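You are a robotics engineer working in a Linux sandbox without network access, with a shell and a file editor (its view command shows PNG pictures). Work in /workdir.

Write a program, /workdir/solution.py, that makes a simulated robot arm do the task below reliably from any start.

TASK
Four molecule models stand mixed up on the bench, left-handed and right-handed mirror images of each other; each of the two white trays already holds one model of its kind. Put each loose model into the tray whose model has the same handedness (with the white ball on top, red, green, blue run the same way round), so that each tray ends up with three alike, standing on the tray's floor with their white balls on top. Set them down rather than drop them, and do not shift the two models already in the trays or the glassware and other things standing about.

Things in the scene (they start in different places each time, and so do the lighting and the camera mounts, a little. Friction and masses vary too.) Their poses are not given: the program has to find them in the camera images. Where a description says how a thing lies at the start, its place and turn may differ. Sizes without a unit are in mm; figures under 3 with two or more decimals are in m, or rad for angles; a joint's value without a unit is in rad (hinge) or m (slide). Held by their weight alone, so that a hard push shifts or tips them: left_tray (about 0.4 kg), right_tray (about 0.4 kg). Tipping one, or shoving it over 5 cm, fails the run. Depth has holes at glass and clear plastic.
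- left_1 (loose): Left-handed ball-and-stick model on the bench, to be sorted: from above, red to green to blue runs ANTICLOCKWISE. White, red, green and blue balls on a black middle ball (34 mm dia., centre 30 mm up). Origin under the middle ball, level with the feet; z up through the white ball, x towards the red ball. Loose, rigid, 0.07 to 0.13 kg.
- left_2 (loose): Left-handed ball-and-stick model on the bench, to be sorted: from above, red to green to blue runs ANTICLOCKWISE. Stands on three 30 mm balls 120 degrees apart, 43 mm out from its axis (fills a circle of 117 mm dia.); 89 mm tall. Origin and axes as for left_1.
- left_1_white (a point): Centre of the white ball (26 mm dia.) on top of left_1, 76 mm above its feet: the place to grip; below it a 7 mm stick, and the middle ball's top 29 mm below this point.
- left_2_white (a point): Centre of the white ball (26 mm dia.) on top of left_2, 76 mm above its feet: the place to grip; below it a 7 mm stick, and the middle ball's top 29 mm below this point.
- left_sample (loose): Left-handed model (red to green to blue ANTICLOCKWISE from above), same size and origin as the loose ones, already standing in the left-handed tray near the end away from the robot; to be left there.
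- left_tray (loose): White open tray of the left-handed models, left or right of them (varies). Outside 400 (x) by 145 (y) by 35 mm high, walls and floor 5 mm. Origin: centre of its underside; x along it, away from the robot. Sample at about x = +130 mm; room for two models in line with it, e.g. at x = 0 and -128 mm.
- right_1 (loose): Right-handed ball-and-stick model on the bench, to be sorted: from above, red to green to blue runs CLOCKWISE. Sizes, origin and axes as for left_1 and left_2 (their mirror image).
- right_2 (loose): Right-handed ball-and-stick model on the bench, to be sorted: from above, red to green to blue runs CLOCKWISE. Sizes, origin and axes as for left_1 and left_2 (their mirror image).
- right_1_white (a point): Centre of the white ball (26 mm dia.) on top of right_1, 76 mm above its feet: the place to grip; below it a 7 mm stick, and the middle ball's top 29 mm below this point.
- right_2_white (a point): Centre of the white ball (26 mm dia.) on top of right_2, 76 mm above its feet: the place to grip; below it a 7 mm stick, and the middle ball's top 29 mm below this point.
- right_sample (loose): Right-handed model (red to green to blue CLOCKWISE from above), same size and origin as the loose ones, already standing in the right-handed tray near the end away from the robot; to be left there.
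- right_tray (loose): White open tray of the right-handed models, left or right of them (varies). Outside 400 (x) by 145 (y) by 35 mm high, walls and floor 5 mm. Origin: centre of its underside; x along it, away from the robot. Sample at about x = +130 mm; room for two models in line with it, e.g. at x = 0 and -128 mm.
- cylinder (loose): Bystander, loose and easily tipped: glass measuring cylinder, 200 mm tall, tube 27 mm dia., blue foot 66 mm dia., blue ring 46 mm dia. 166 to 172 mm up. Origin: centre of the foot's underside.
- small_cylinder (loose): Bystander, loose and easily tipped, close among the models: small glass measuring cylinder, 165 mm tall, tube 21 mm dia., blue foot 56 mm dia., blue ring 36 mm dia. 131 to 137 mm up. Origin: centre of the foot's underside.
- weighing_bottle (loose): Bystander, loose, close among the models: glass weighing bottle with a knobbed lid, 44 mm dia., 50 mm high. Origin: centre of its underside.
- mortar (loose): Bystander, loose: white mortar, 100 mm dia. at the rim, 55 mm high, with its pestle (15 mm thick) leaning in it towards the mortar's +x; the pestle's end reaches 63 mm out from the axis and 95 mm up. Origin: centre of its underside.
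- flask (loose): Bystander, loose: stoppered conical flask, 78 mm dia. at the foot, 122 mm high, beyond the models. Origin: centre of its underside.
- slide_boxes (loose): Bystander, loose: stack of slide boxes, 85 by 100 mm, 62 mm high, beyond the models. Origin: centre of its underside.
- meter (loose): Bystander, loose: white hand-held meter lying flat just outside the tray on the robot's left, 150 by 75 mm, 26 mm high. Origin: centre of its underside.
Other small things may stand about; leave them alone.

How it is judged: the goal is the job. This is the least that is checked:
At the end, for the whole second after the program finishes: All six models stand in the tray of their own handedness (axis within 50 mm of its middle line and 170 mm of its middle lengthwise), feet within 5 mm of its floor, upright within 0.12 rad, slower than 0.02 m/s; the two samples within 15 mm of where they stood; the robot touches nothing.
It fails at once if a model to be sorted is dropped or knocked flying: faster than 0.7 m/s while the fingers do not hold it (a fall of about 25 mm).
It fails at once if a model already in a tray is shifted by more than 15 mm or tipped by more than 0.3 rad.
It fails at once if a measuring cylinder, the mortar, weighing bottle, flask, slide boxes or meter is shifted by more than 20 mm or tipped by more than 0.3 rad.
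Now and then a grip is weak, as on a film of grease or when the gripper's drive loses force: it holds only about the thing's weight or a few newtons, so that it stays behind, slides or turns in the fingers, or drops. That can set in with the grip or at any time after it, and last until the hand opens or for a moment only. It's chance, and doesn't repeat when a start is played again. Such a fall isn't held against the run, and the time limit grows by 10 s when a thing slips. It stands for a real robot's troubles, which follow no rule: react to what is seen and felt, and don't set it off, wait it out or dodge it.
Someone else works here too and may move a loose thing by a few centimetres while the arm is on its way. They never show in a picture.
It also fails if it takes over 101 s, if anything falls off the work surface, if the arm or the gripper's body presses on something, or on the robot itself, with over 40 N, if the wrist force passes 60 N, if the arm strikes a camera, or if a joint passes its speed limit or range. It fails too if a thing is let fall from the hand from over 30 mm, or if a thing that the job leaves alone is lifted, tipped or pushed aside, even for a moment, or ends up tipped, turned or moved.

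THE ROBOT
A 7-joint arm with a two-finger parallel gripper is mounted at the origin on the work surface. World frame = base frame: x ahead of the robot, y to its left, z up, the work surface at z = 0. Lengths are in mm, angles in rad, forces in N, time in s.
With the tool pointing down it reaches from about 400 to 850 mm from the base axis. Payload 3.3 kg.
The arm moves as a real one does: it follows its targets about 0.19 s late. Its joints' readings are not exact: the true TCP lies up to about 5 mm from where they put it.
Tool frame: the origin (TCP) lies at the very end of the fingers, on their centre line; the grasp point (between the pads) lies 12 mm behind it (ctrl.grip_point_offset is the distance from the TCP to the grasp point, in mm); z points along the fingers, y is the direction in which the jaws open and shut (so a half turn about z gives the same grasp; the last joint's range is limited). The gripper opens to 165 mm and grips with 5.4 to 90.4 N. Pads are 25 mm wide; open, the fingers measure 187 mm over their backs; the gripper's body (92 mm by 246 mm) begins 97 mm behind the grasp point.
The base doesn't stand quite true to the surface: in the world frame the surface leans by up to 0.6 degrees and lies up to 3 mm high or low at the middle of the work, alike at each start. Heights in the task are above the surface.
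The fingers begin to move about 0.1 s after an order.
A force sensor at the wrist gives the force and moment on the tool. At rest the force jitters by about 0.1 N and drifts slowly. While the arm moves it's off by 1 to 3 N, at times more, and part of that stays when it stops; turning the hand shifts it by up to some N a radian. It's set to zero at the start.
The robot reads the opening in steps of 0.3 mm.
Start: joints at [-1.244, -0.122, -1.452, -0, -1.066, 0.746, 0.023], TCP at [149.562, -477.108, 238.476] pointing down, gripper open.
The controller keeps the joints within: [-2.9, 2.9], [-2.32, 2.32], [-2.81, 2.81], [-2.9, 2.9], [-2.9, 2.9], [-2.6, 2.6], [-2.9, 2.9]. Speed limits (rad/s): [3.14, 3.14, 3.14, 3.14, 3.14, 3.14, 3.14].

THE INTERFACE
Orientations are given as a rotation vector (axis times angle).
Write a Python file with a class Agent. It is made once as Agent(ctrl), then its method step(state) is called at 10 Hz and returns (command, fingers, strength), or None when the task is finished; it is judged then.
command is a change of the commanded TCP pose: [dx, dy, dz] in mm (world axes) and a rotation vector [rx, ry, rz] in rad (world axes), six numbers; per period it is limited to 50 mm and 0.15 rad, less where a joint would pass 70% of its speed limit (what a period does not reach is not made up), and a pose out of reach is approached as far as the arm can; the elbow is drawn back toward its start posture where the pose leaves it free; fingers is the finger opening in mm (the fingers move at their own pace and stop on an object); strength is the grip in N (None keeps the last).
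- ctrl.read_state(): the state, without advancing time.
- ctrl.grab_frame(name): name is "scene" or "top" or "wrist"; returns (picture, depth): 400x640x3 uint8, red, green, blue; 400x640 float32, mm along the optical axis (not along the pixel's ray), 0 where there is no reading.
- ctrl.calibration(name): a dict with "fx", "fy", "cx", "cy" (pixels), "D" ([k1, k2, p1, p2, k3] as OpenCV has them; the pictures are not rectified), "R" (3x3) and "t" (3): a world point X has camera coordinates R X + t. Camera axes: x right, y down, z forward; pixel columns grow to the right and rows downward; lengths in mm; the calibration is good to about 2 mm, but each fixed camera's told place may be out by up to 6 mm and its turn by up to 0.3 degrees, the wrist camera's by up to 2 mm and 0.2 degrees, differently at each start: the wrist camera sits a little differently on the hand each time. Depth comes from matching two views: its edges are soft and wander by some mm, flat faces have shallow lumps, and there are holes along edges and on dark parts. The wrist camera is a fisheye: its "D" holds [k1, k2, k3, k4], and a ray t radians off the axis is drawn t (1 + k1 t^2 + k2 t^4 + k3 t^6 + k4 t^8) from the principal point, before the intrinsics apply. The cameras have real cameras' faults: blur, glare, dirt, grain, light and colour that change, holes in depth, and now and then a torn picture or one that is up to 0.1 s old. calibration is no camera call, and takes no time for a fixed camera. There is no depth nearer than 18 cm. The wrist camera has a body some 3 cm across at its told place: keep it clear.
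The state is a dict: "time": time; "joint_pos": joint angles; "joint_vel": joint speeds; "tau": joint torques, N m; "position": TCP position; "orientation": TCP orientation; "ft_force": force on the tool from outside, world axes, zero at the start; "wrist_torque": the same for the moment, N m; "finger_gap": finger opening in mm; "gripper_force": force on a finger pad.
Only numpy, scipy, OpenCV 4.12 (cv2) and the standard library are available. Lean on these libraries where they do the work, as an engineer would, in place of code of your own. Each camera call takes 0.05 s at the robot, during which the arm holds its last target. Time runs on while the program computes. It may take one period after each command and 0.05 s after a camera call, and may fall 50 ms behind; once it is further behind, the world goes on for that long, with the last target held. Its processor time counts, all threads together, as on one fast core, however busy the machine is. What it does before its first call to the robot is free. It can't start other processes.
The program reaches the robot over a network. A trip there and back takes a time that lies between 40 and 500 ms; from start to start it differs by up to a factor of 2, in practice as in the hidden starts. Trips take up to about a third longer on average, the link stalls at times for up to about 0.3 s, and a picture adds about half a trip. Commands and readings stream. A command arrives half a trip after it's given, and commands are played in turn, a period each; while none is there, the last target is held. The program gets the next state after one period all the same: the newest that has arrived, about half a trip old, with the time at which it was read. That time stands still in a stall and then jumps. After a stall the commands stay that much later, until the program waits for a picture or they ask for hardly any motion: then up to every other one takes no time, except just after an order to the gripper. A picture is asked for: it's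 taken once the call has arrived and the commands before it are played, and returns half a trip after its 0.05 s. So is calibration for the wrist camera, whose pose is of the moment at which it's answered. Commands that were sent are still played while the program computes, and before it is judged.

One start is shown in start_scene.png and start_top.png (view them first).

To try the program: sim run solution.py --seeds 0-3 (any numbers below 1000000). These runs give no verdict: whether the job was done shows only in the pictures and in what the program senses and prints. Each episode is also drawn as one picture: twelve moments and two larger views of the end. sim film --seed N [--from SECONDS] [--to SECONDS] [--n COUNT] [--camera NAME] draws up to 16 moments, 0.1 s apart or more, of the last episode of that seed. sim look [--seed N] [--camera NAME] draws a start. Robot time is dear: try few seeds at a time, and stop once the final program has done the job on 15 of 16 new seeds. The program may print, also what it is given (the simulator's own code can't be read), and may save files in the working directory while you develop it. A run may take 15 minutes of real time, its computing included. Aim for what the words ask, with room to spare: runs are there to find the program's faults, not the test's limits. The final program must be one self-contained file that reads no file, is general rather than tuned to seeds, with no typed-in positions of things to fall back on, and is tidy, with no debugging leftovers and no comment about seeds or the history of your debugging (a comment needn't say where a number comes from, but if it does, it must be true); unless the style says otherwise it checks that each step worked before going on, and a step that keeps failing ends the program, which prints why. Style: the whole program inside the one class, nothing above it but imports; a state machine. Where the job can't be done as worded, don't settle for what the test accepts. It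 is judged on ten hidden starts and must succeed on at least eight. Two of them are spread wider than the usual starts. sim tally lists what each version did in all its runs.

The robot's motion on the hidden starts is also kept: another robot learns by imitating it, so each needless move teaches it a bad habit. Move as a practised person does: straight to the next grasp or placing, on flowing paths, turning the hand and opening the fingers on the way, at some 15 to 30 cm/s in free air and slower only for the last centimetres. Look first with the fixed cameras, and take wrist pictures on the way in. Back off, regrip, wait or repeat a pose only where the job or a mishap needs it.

View /workdir/start_scene.png

View /workdir/start_top.png

```bash
cd /workdir; ls -la; sim --help; sim run --help; sim film --help; sim look --help; nproc; python3 -V
```

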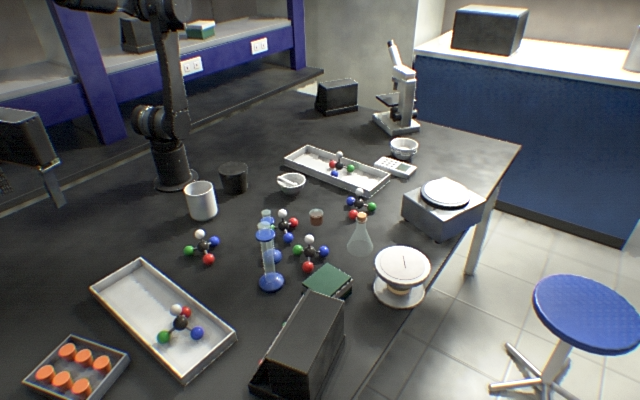

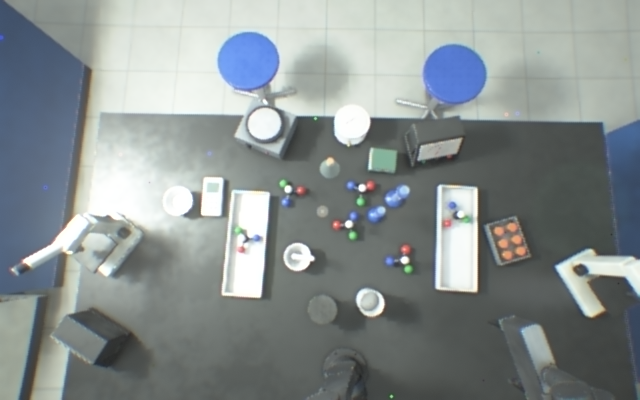

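```text
total 640
drwxr-xr-x  3 agent agent   4096 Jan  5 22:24 .
drwxr-xr-x 23 root  root    4096 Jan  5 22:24 ..
drwxr-xr-x  2 agent agent   4096 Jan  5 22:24 pics
-rw-r--r--  1 agent agent 381679 Jan  1  1970 start_scene.png
-rw-r--r--  1 agent agent 257808 Jan  1  1970 start_top.png
usage: sim [-h] {run,look,film,tally} ...

positional arguments:
  {run,look,film,tally}

options:
  -h, --help            show this help message and exit
usage: sim run [-h] [--seeds SEEDS] [--film] program

positional arguments:
  program

options:
  -h, --help     show this help message and exit
  --seeds SEEDS
  --film
usage: sim film [-h] [--seed SEED] [--from START] [--to STOP] [--n N]
                [--camera CAMERA]

options:
  -h, --help       show this help message and exit
  --seed SEED
  --from START
  --to STOP
  --n N
  --camera CAMERA
usage: sim look [-h] [--seed SEED] [--camera CAMERA]

options:
  -h, --help       show this help message and exit
  --seed SEED
  --camera CAMERA
4
Python 3.13.15
```

```bash
cd /workdir; mkdir -p data; cat > probe.py <<'E'
import numpy as np, pickle, time, os
class Agent:
    def __init__(s, ctrl):
        s.c=ctrl
    def step(s, st):
        c=s.c
        d={'state':st}
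        for n in ('top','scene','wrist'):
            t=c.read_state()['time']
            d[n]=[c.grab_frame(n) for _ in range(2)]
            d[n+'_cal']=c.calibration(n)
            print(n,t,c.read_state()['time'])
        k=len([f for f in os.listdir('data') if f.startswith('s')])
        if k==0:
            print(st, c.grip_point_offset, [a for a in dir(c) if a[0]!='_'])
            for n in ('top','scene','wrist'): print(d[n+'_cal'])
        pickle.dump(d,open('data/s%d.pkl'%int(time.time()*1000),'wb'))
        return None
E
time sim run probe.py --seeds 0-0; ls data pics
```

```text
seed 0: ran (2.43 s)
  peaks (forces smoothed over 0.04 s; joint_speed as a share of its limit): {'wrist_N': 0.07, 'joint_speed': 0.0}
  printed:
    top 0.0 0.2667
    scene 0.2667 0.6417
    wrist 0.6417 1.0833
    {'time': 0.0, 'joint_pos': array([-1.24205627, -0.12014388, -1.45446101,  0.00177   , -1.0670998 ,
            0.74477279,  0.0217824 ]), 'joint_vel': array([-0.00095836,  0.00034452, -0.00118735,  0.0003482 ,  0.00019251,
            0.00202512,  0.00014669]), 'tau': array([-1.59639241e-01, -2.20936044e+01,  2.65476147e+01, -1.21158263e+00,
            2.49864591e+00,  7.49673538e-02,  1.15940581e-02]), 'position': array([ 150.87454404, -475.60399195,  235.89705965]), 'orientation': array([-1.85354425, -2.5330741 , -0.00634589]), 'ft_force': array([0., 0., 0.]), 'wrist_torque': array([-0.00347359, -0.00224685, -0.00522483]), 'gripper_force': 0.0, 'finger_gap': 165.264} 11.5 ['Unreachable', 'calibration', 'grab_frame', 'grip_point_offset', 'read_state']
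    {'fx': 354.7666666666667, 'fy': 354.7666666666667, 'cx': 319.5, 'cy': 199.5, 'D': array([-0.05,  0.06,  0.  ,  0.  ,  0.  ]), 'R': array([[-0.00728844, -0.99995692, -0.00574847],
           [-0.98276714,  0.00822474, -0.18466482],
           [ 0.18470414,  0.00430349, -0.98278475]]), 't': array([  94.98465112,  648.23920274, 1267.11392426])}
    {'fx': 390.7, 'fy': 390.15, 'cx': 324.14, 'cy': 202.49, 'D': array([-0.05513,  0.06234, -0.00062,  0.00087, -0.02063]), 'R': array([[ 0.81948596,  0.57303497,  0.00858461],
           [ 0.3577311 , -0.49976665, -0.7888357 ],
           [-0.44774014,  0.64951076, -0.61454418]]), 't': array([-580.83376566, -120.1234098 , 1451.60892704])}
    {'fx': 152.5, 'fy': 152.2, 'cx': 320.5, 'cy': 197.15, 'D': array([ 0.1013, -0.0175,  0.    ,  0.    ]), 'R': array([[-9.53047444e-01, -3.02820907e-01, -2.60914944e-04],
           [-2.95221972e-01,  9.28939337e-01,  2.23418208e-01],
           [-6.74133303e-02,  2.13005180e-01, -9.74722646e-01]]), 't': array([ 13.3510924 , 456.22099064, 560.65457107])}
1 run
data:
s1799187961910.pkl

pics:

real	0m8.337s
user	0m0.026s
sys	0m0.007s
```

```bash
cd /workdir; sim run probe.py --seeds 1-11 | grep -v peaks; cat > common.py <<'E'
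import numpy as np, pickle, glob, cv2
from scipy.spatial.transform import Rotation as Rot
np.set_printoptions(precision=3,suppress=True,linewidth=150)
S=[pickle.load(open(f,'rb')) for f in sorted(glob.glob('data/s*.pkl'))]
E
cat > v.py <<'E'
from common import *
for d in S[:5]:
    st=d['state'];Rt=Rot.from_rotvec(st['orientation']).as_matrix()
    for n in ('top','scene','wrist'):
        c=d[n+'_cal'];C=-c['R'].T@c['t'];print(n,C)
    print(st['position'],Rt.T@(C-st['position']));print(c['R']@Rt)
print(Rt)
ims=[cv2.resize(d['top'][0][0][90:350,160:540],None,fx=1.7,fy=1.7,interpolation=cv2.INTER_CUBIC) for d in S]
cv2.imwrite('pics/tops.png',np.vstack([np.hstack(ims[i:i+3]) for i in range(0,12,3)])[...,::-1])
ims=[d['scene'][0][0] for d in S]
cv2.imwrite('pics/scenes.png',np.vstack([np.hstack(ims[i:i+3]) for i in range(0,12,3)])[...,::-1])
d=S[0]
rows=[]
for n in ('top','scene','wrist'):
    im,z=d[n][0]
    lo,hi={'top':(1150,1500),'scene':(600,1800),'wrist':(150,800)}[n]
    v=cv2.applyColorMap(np.clip((z-lo)/(hi-lo)*255,0,255).astype('u1'),cv2.COLORMAP_TURBO);v[z==0]=0
    rows.append(np.hstack([im[...,::-1],v]))
cv2.imwrite('pics/d.png',np.vstack(rows))
E
python3 v.py
```

View /workdir/pics/tops.png

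View /workdir/pics/scenes.png

View /workdir/pics/d.png

```text
seed 1: ran (2.78 s)
  printed:
    top 0.0 0.4
    scene 0.4 0.8667
    wrist 0.8667 1.425
seed 2: ran (2.41 s)
  printed:
    top 0.0 0.3083
    scene 0.3083 0.6417
    wrist 0.6417 1.0667
seed 3: ran (2.58 s)
  printed:
    top 0.0 0.3333
    scene 0.3333 0.7333
    wrist 0.7333 1.2333
seed 4: ran (3.04 s)
  printed:
    top 0.0 0.45
    scene 0.45 0.9917
    wrist 0.9917 1.675
seed 5: ran (2.69 s)
  printed:
    top 0.0 0.5
    scene 0.5 0.8917
    wrist 0.8917 1.3417
seed 6: ran (2.92 s)
  printed:
    top 0.0 0.3917
    scene 0.3917 0.825
    wrist 0.825 1.5667
seed 7: ran (2.4 s)
  printed:
    top 0.0 0.2833
    scene 0.2833 0.625
    wrist 0.625 1.0583
seed 8: ran (2.83 s)
  printed:
    top 0.0 0.4
    scene 0.4 0.8917
    wrist 0.8917 1.4833
seed 9: ran (2.75 s)
  printed:
    top 0.0 0.3833
    scene 0.3833 0.8417
    wrist 0.8417 1.4
seed 10: ran (2.51 s)
  printed:
    top 0.0 0.3
    scene 0.3 0.65
    wrist 0.65 1.1667
seed 11: ran (2.42 s)
  printed:
    top 0.0 0.3
    scene 0.3 0.6583
    wrist 0.6583 1.0833
11 run
top [ 403.719   84.196 1365.553]
scene [1168.901 -670.031  802.306]
wrist [ 185.206 -539.181  444.558]
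[ 150.875 -475.604  235.897] [ -70.017   13.825 -208.966]
[[-0.    -1.    -0.001]
 [ 0.976  0.    -0.219]
 [ 0.219 -0.001  0.976]]
top [ 397.535  111.54  1392.088]
scene [1188.266 -663.776  788.197]
wrist [ 185.204 -539.18   444.561]
[ 150.879 -475.58   235.887] [ -70.024   13.808 -208.983]
[[-0.    -1.    -0.001]
 [ 0.976  0.    -0.219]
 [ 0.219 -0.001  0.976]]
top [ 410.561   94.736 1392.934]
scene [1187.485 -679.225  789.362]
wrist [ 185.206 -539.181  444.558]
[ 150.878 -475.595  235.884] [ -70.017   13.816 -208.981]
[[-0.    -1.    -0.001]
 [ 0.976  0.    -0.219]
 [ 0.219 -0.001  0.976]]
top [ 386.128   94.622 1386.614]
scene [1171.85  -691.178  763.796]
wrist [ 185.207 -539.181  444.559]
[ 150.87  -475.59   235.884] [ -70.022   13.821 -208.983]
[[-0.    -1.    -0.001]
 [ 0.976  0.    -0.219]
 [ 0.219 -0.001  0.976]]
top [ 387.17    81.496 1389.916]
scene [1185.058 -654.14   789.166]
wrist [ 185.208 -539.181  444.559]
[ 150.881 -475.591  235.886] [ -70.02    13.815 -208.98 ]
[[-0.    -1.    -0.001]
 [ 0.976  0.    -0.219]
 [ 0.219 -0.001  0.976]]
[[-0.303  0.953  0.   ]
 [ 0.953  0.303  0.005]
 [ 0.005  0.002 -1.   ]]
```

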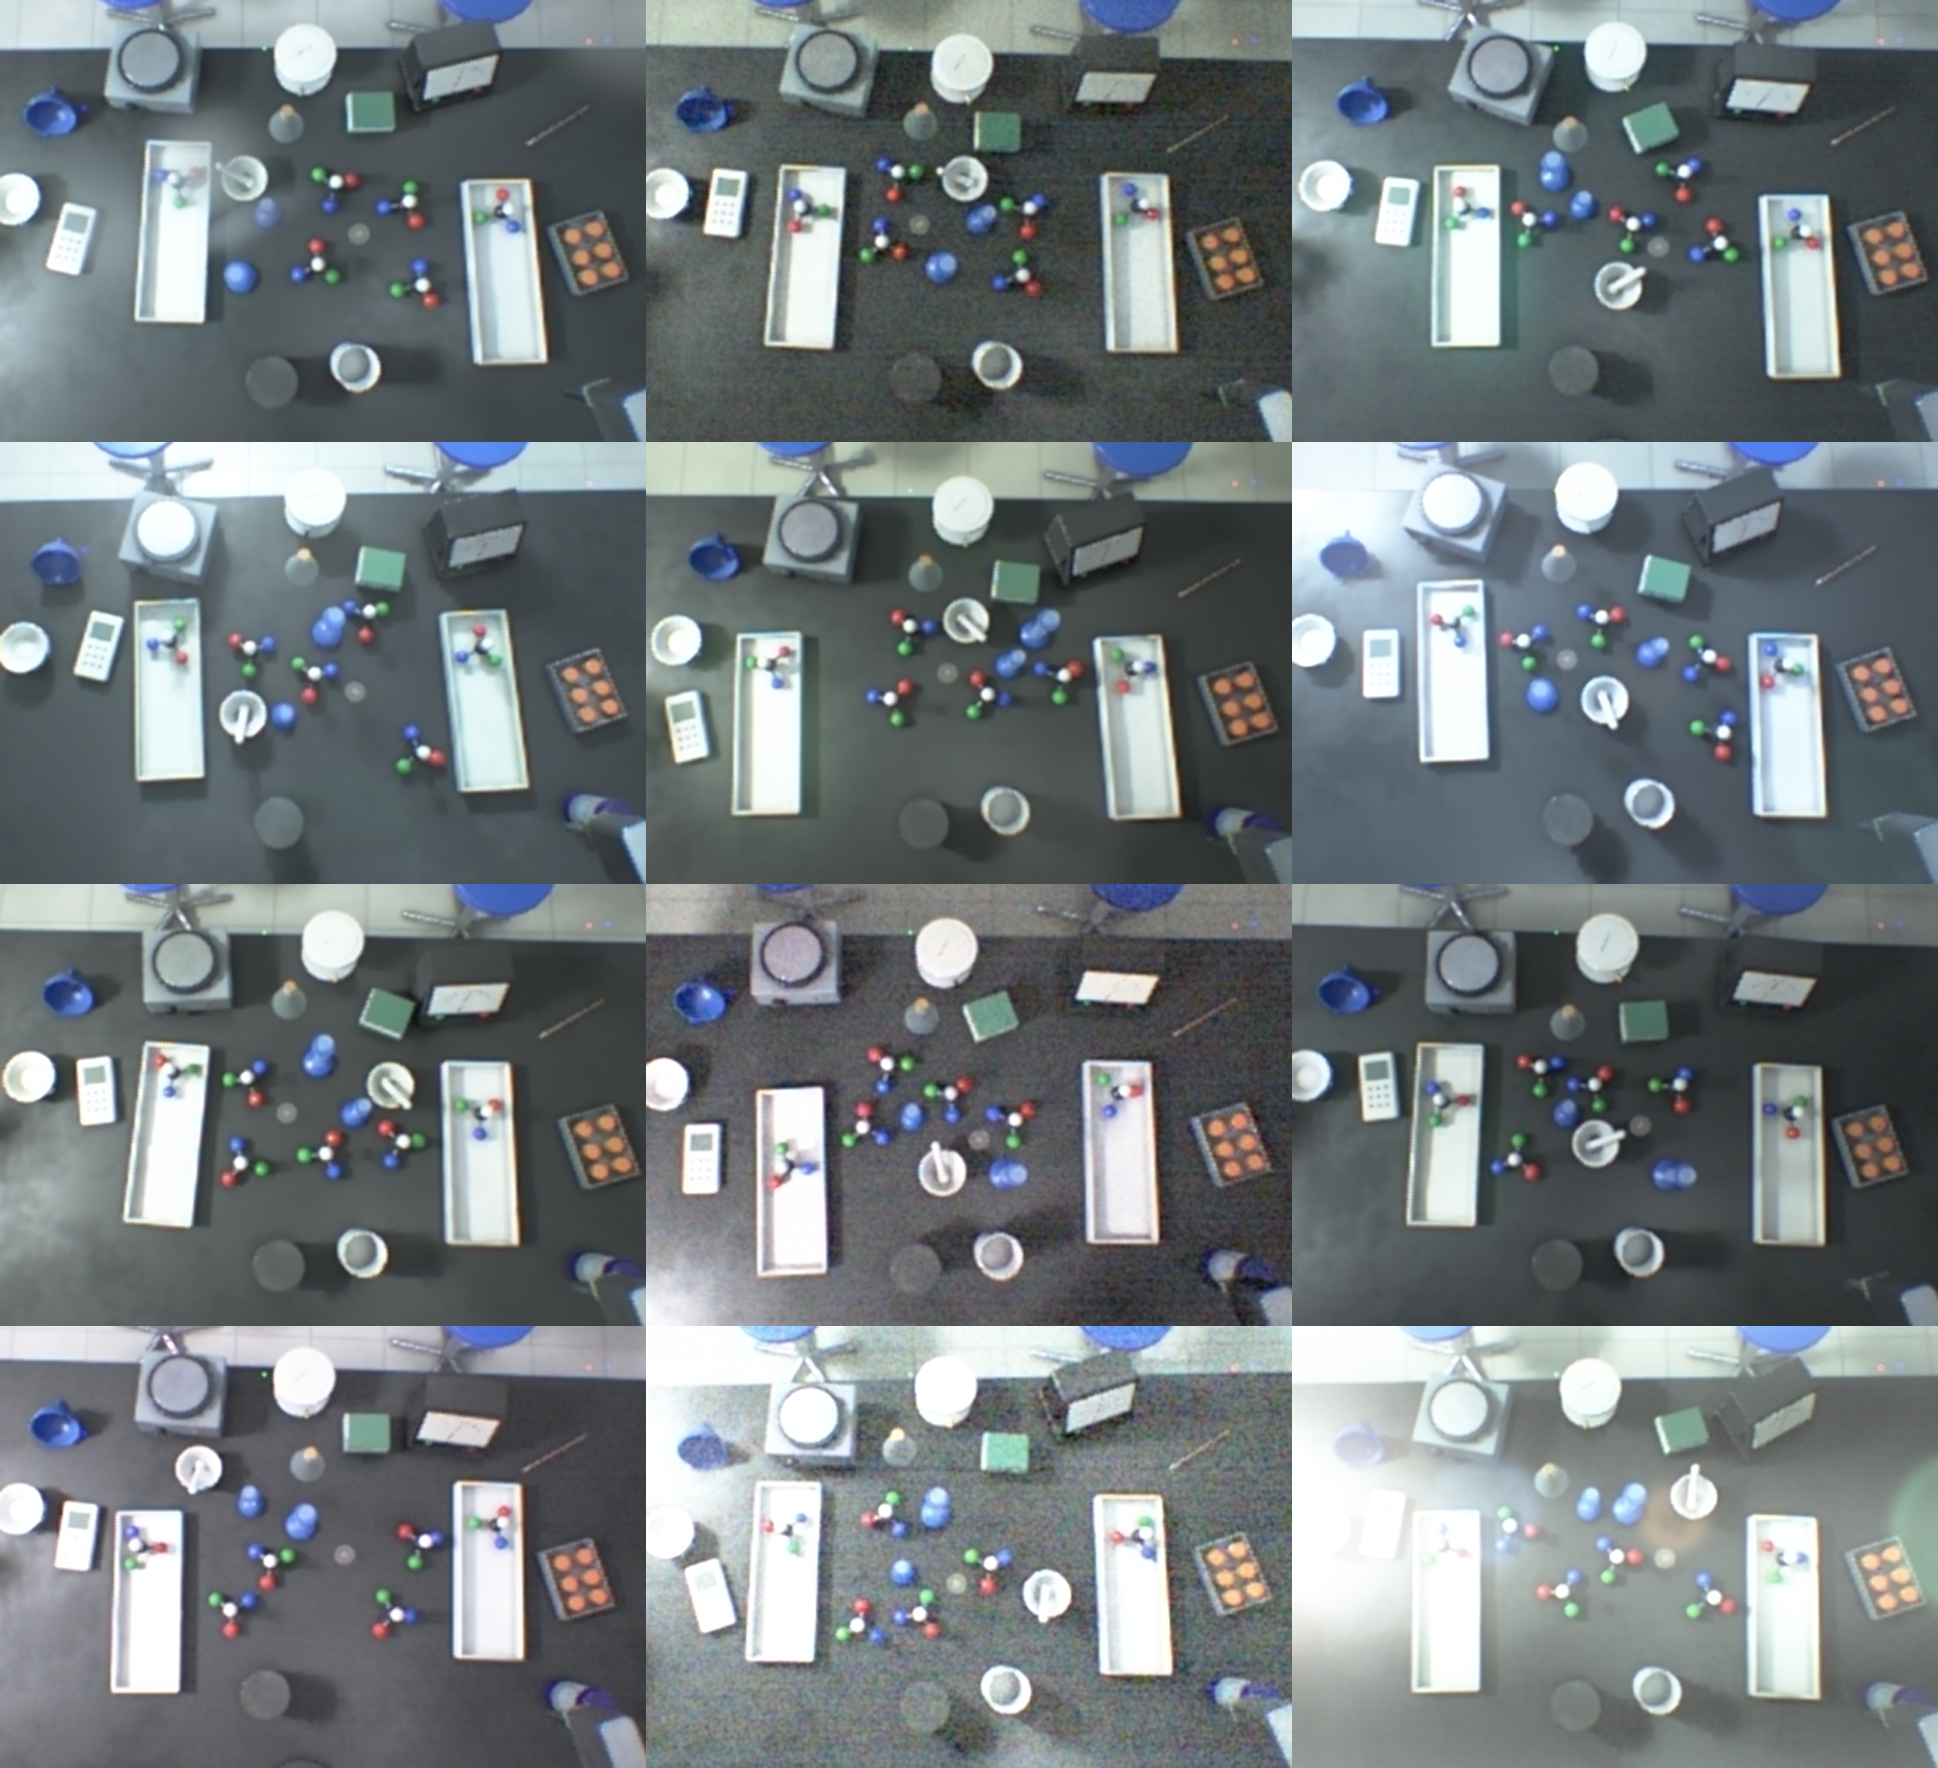

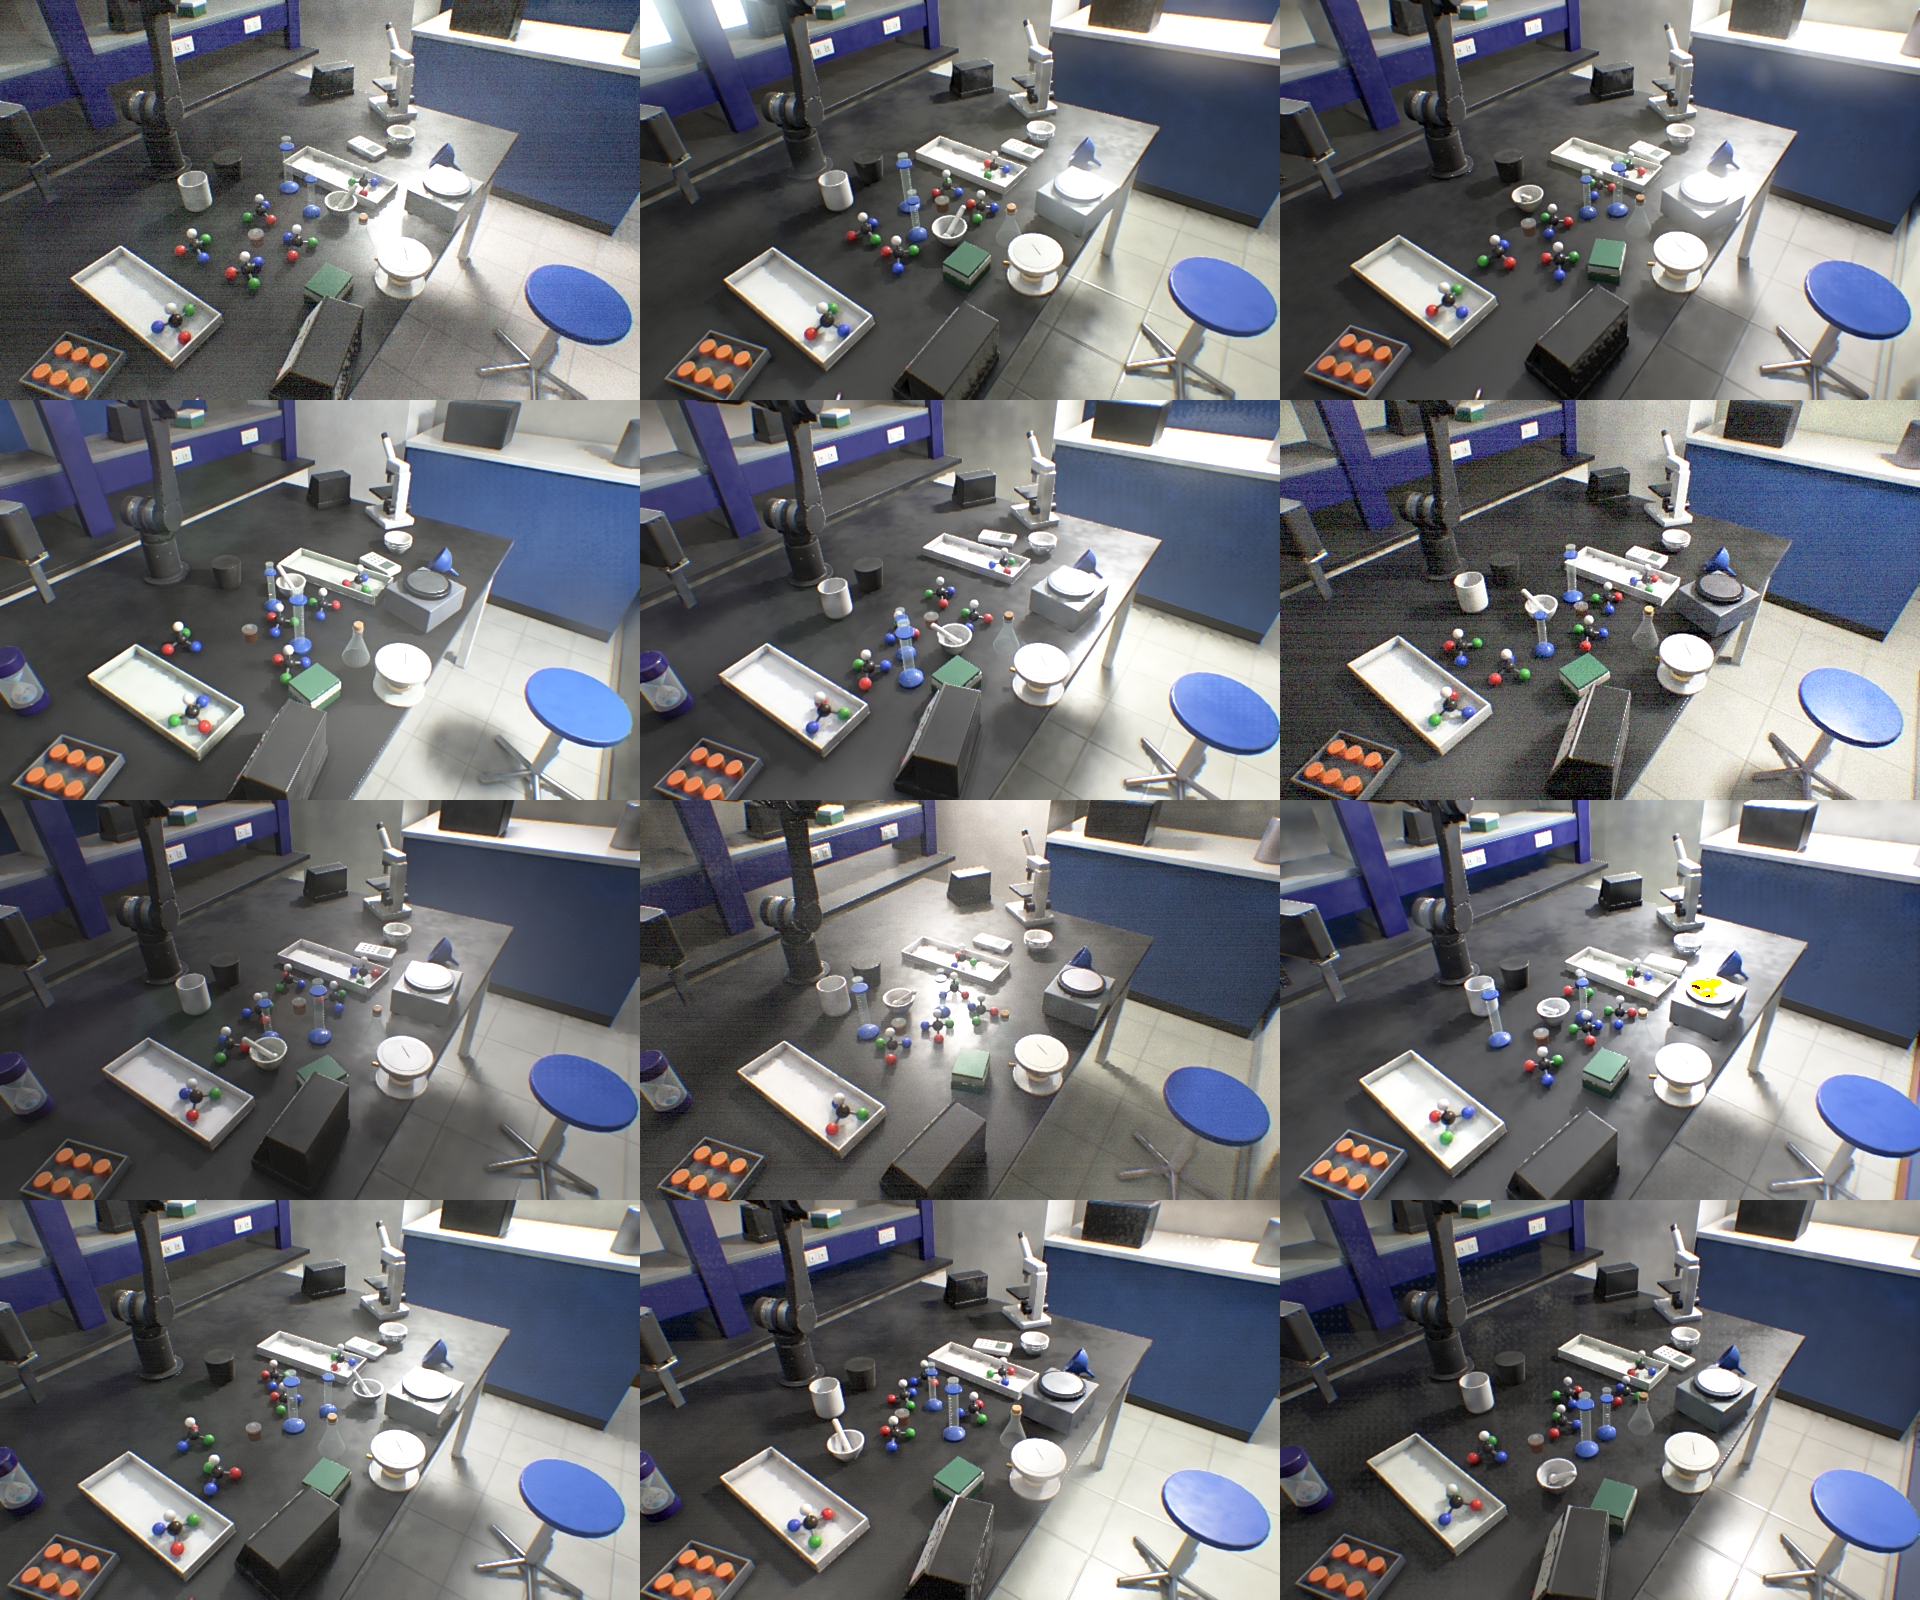

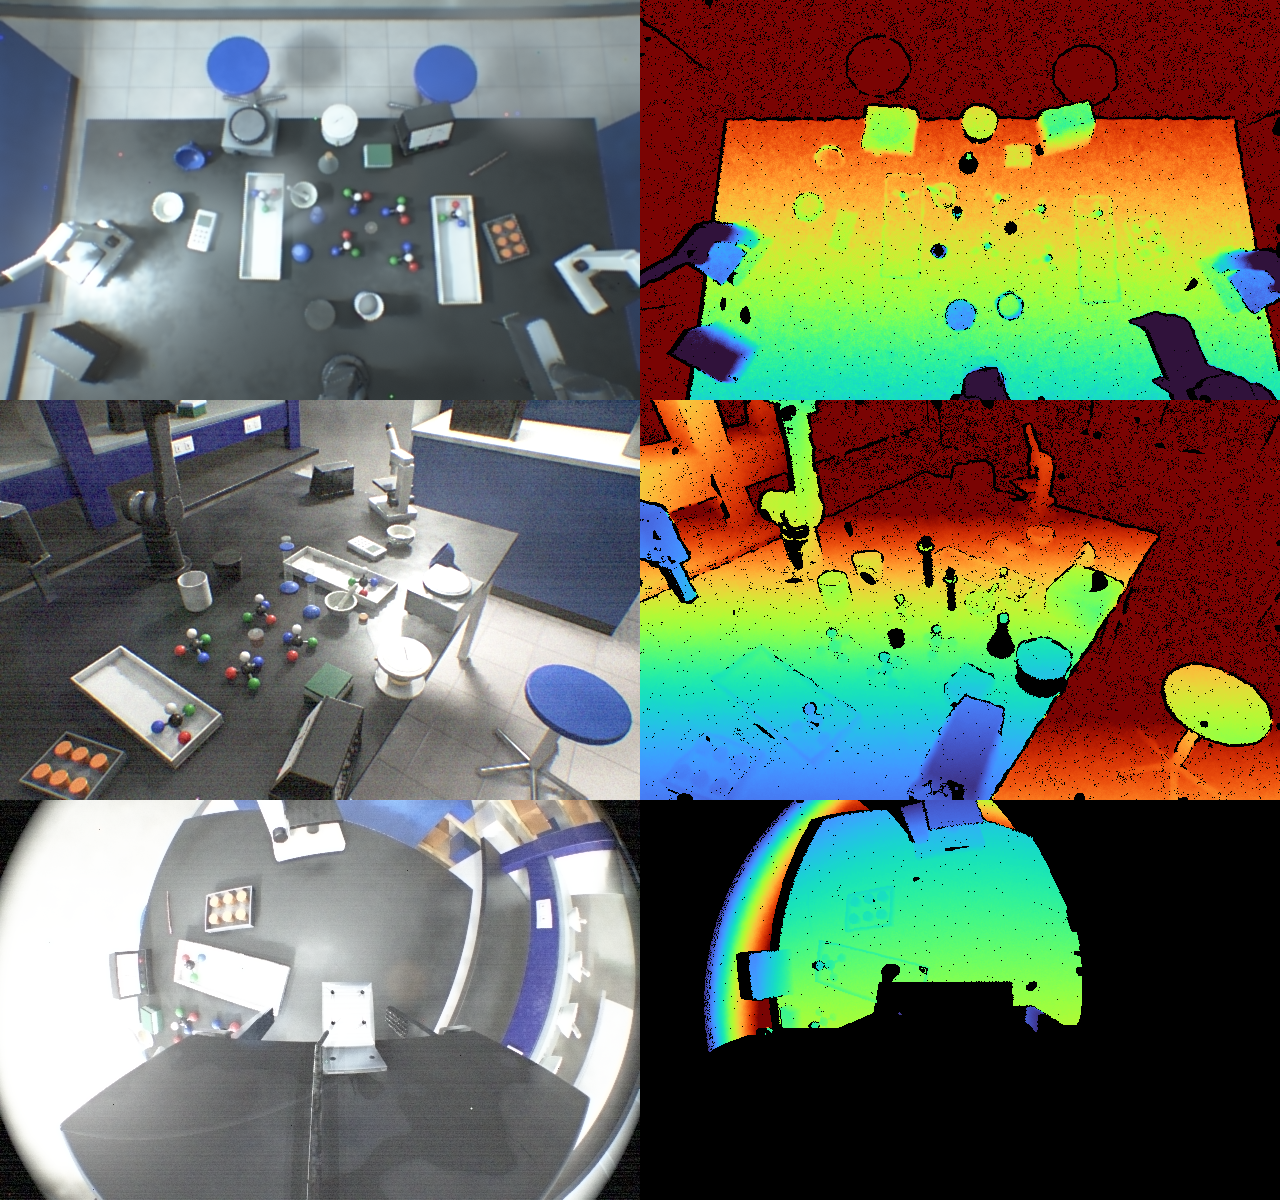

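```bash
cd /workdir; cat > v.py <<'E'
from common import *
ims=[cv2.resize(S[i]['wrist'][0][0][60:300,140:500],None,fx=2.5,fy=2.5,interpolation=cv2.INTER_CUBIC) for i in (1,2,3,4)]
cv2.imwrite('pics/w.png',np.vstack([np.hstack(ims[i:i+2]) for i in (0,2)])[...,::-1])
def cloud(z,c):
    u,v=np.meshgrid(np.arange(640.),np.arange(400.))
    K=np.array([[c['fx'],0,c['cx']],[0,c['fy'],c['cy']],[0,0,1]])
    p=cv2.undistortPoints(np.dstack([u,v]).reshape(-1,1,2),K,c['D']).reshape(400,640,2)
    X=np.dstack([p,np.ones((400,640))])*z[...,None]
    return (X-c['t'])@c['R']
ims=[]
for i in (0,3,7,11):
    d=S[i];z=d['top'][0][1];P=cloud(z,d['top_cal'])
    m=(z>0)&(abs(P[...,2])<15)&(P[...,0]>300)&(P[...,0]<850)&(abs(P[...,1])<600)
    A=np.c_[P[m][:,:2]-[600,0],np.ones(m.sum())];co=np.linalg.lstsq(A,P[m][:,2],rcond=None)[0];print(co*[1000,1000,1],np.std(A@co-P[m][:,2]))
    v=cv2.applyColorMap(np.clip((P[...,2]+15)/200*255,0,255).astype('u1'),cv2.COLORMAP_TURBO);v[z==0]=0
    ims.append(cv2.resize(v[90:350,160:540],None,fx=2.5,fy=2.5,interpolation=cv2.INTER_NEAREST))
cv2.imwrite('pics/d.png',np.vstack([np.hstack(ims[i:i+2]) for i in (0,2)]))
E
python3 v.py
```

View /workdir/pics/w.png

View /workdir/pics/d.png

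```text
[1.122 6.902 0.474] 5.2287347237844335
[ 0.56   8.921 -2.385] 5.790208840565451
[1.89  1.591 5.828] 4.437433645986889
[-0.809  5.846  2.334] 5.060302280971223
```

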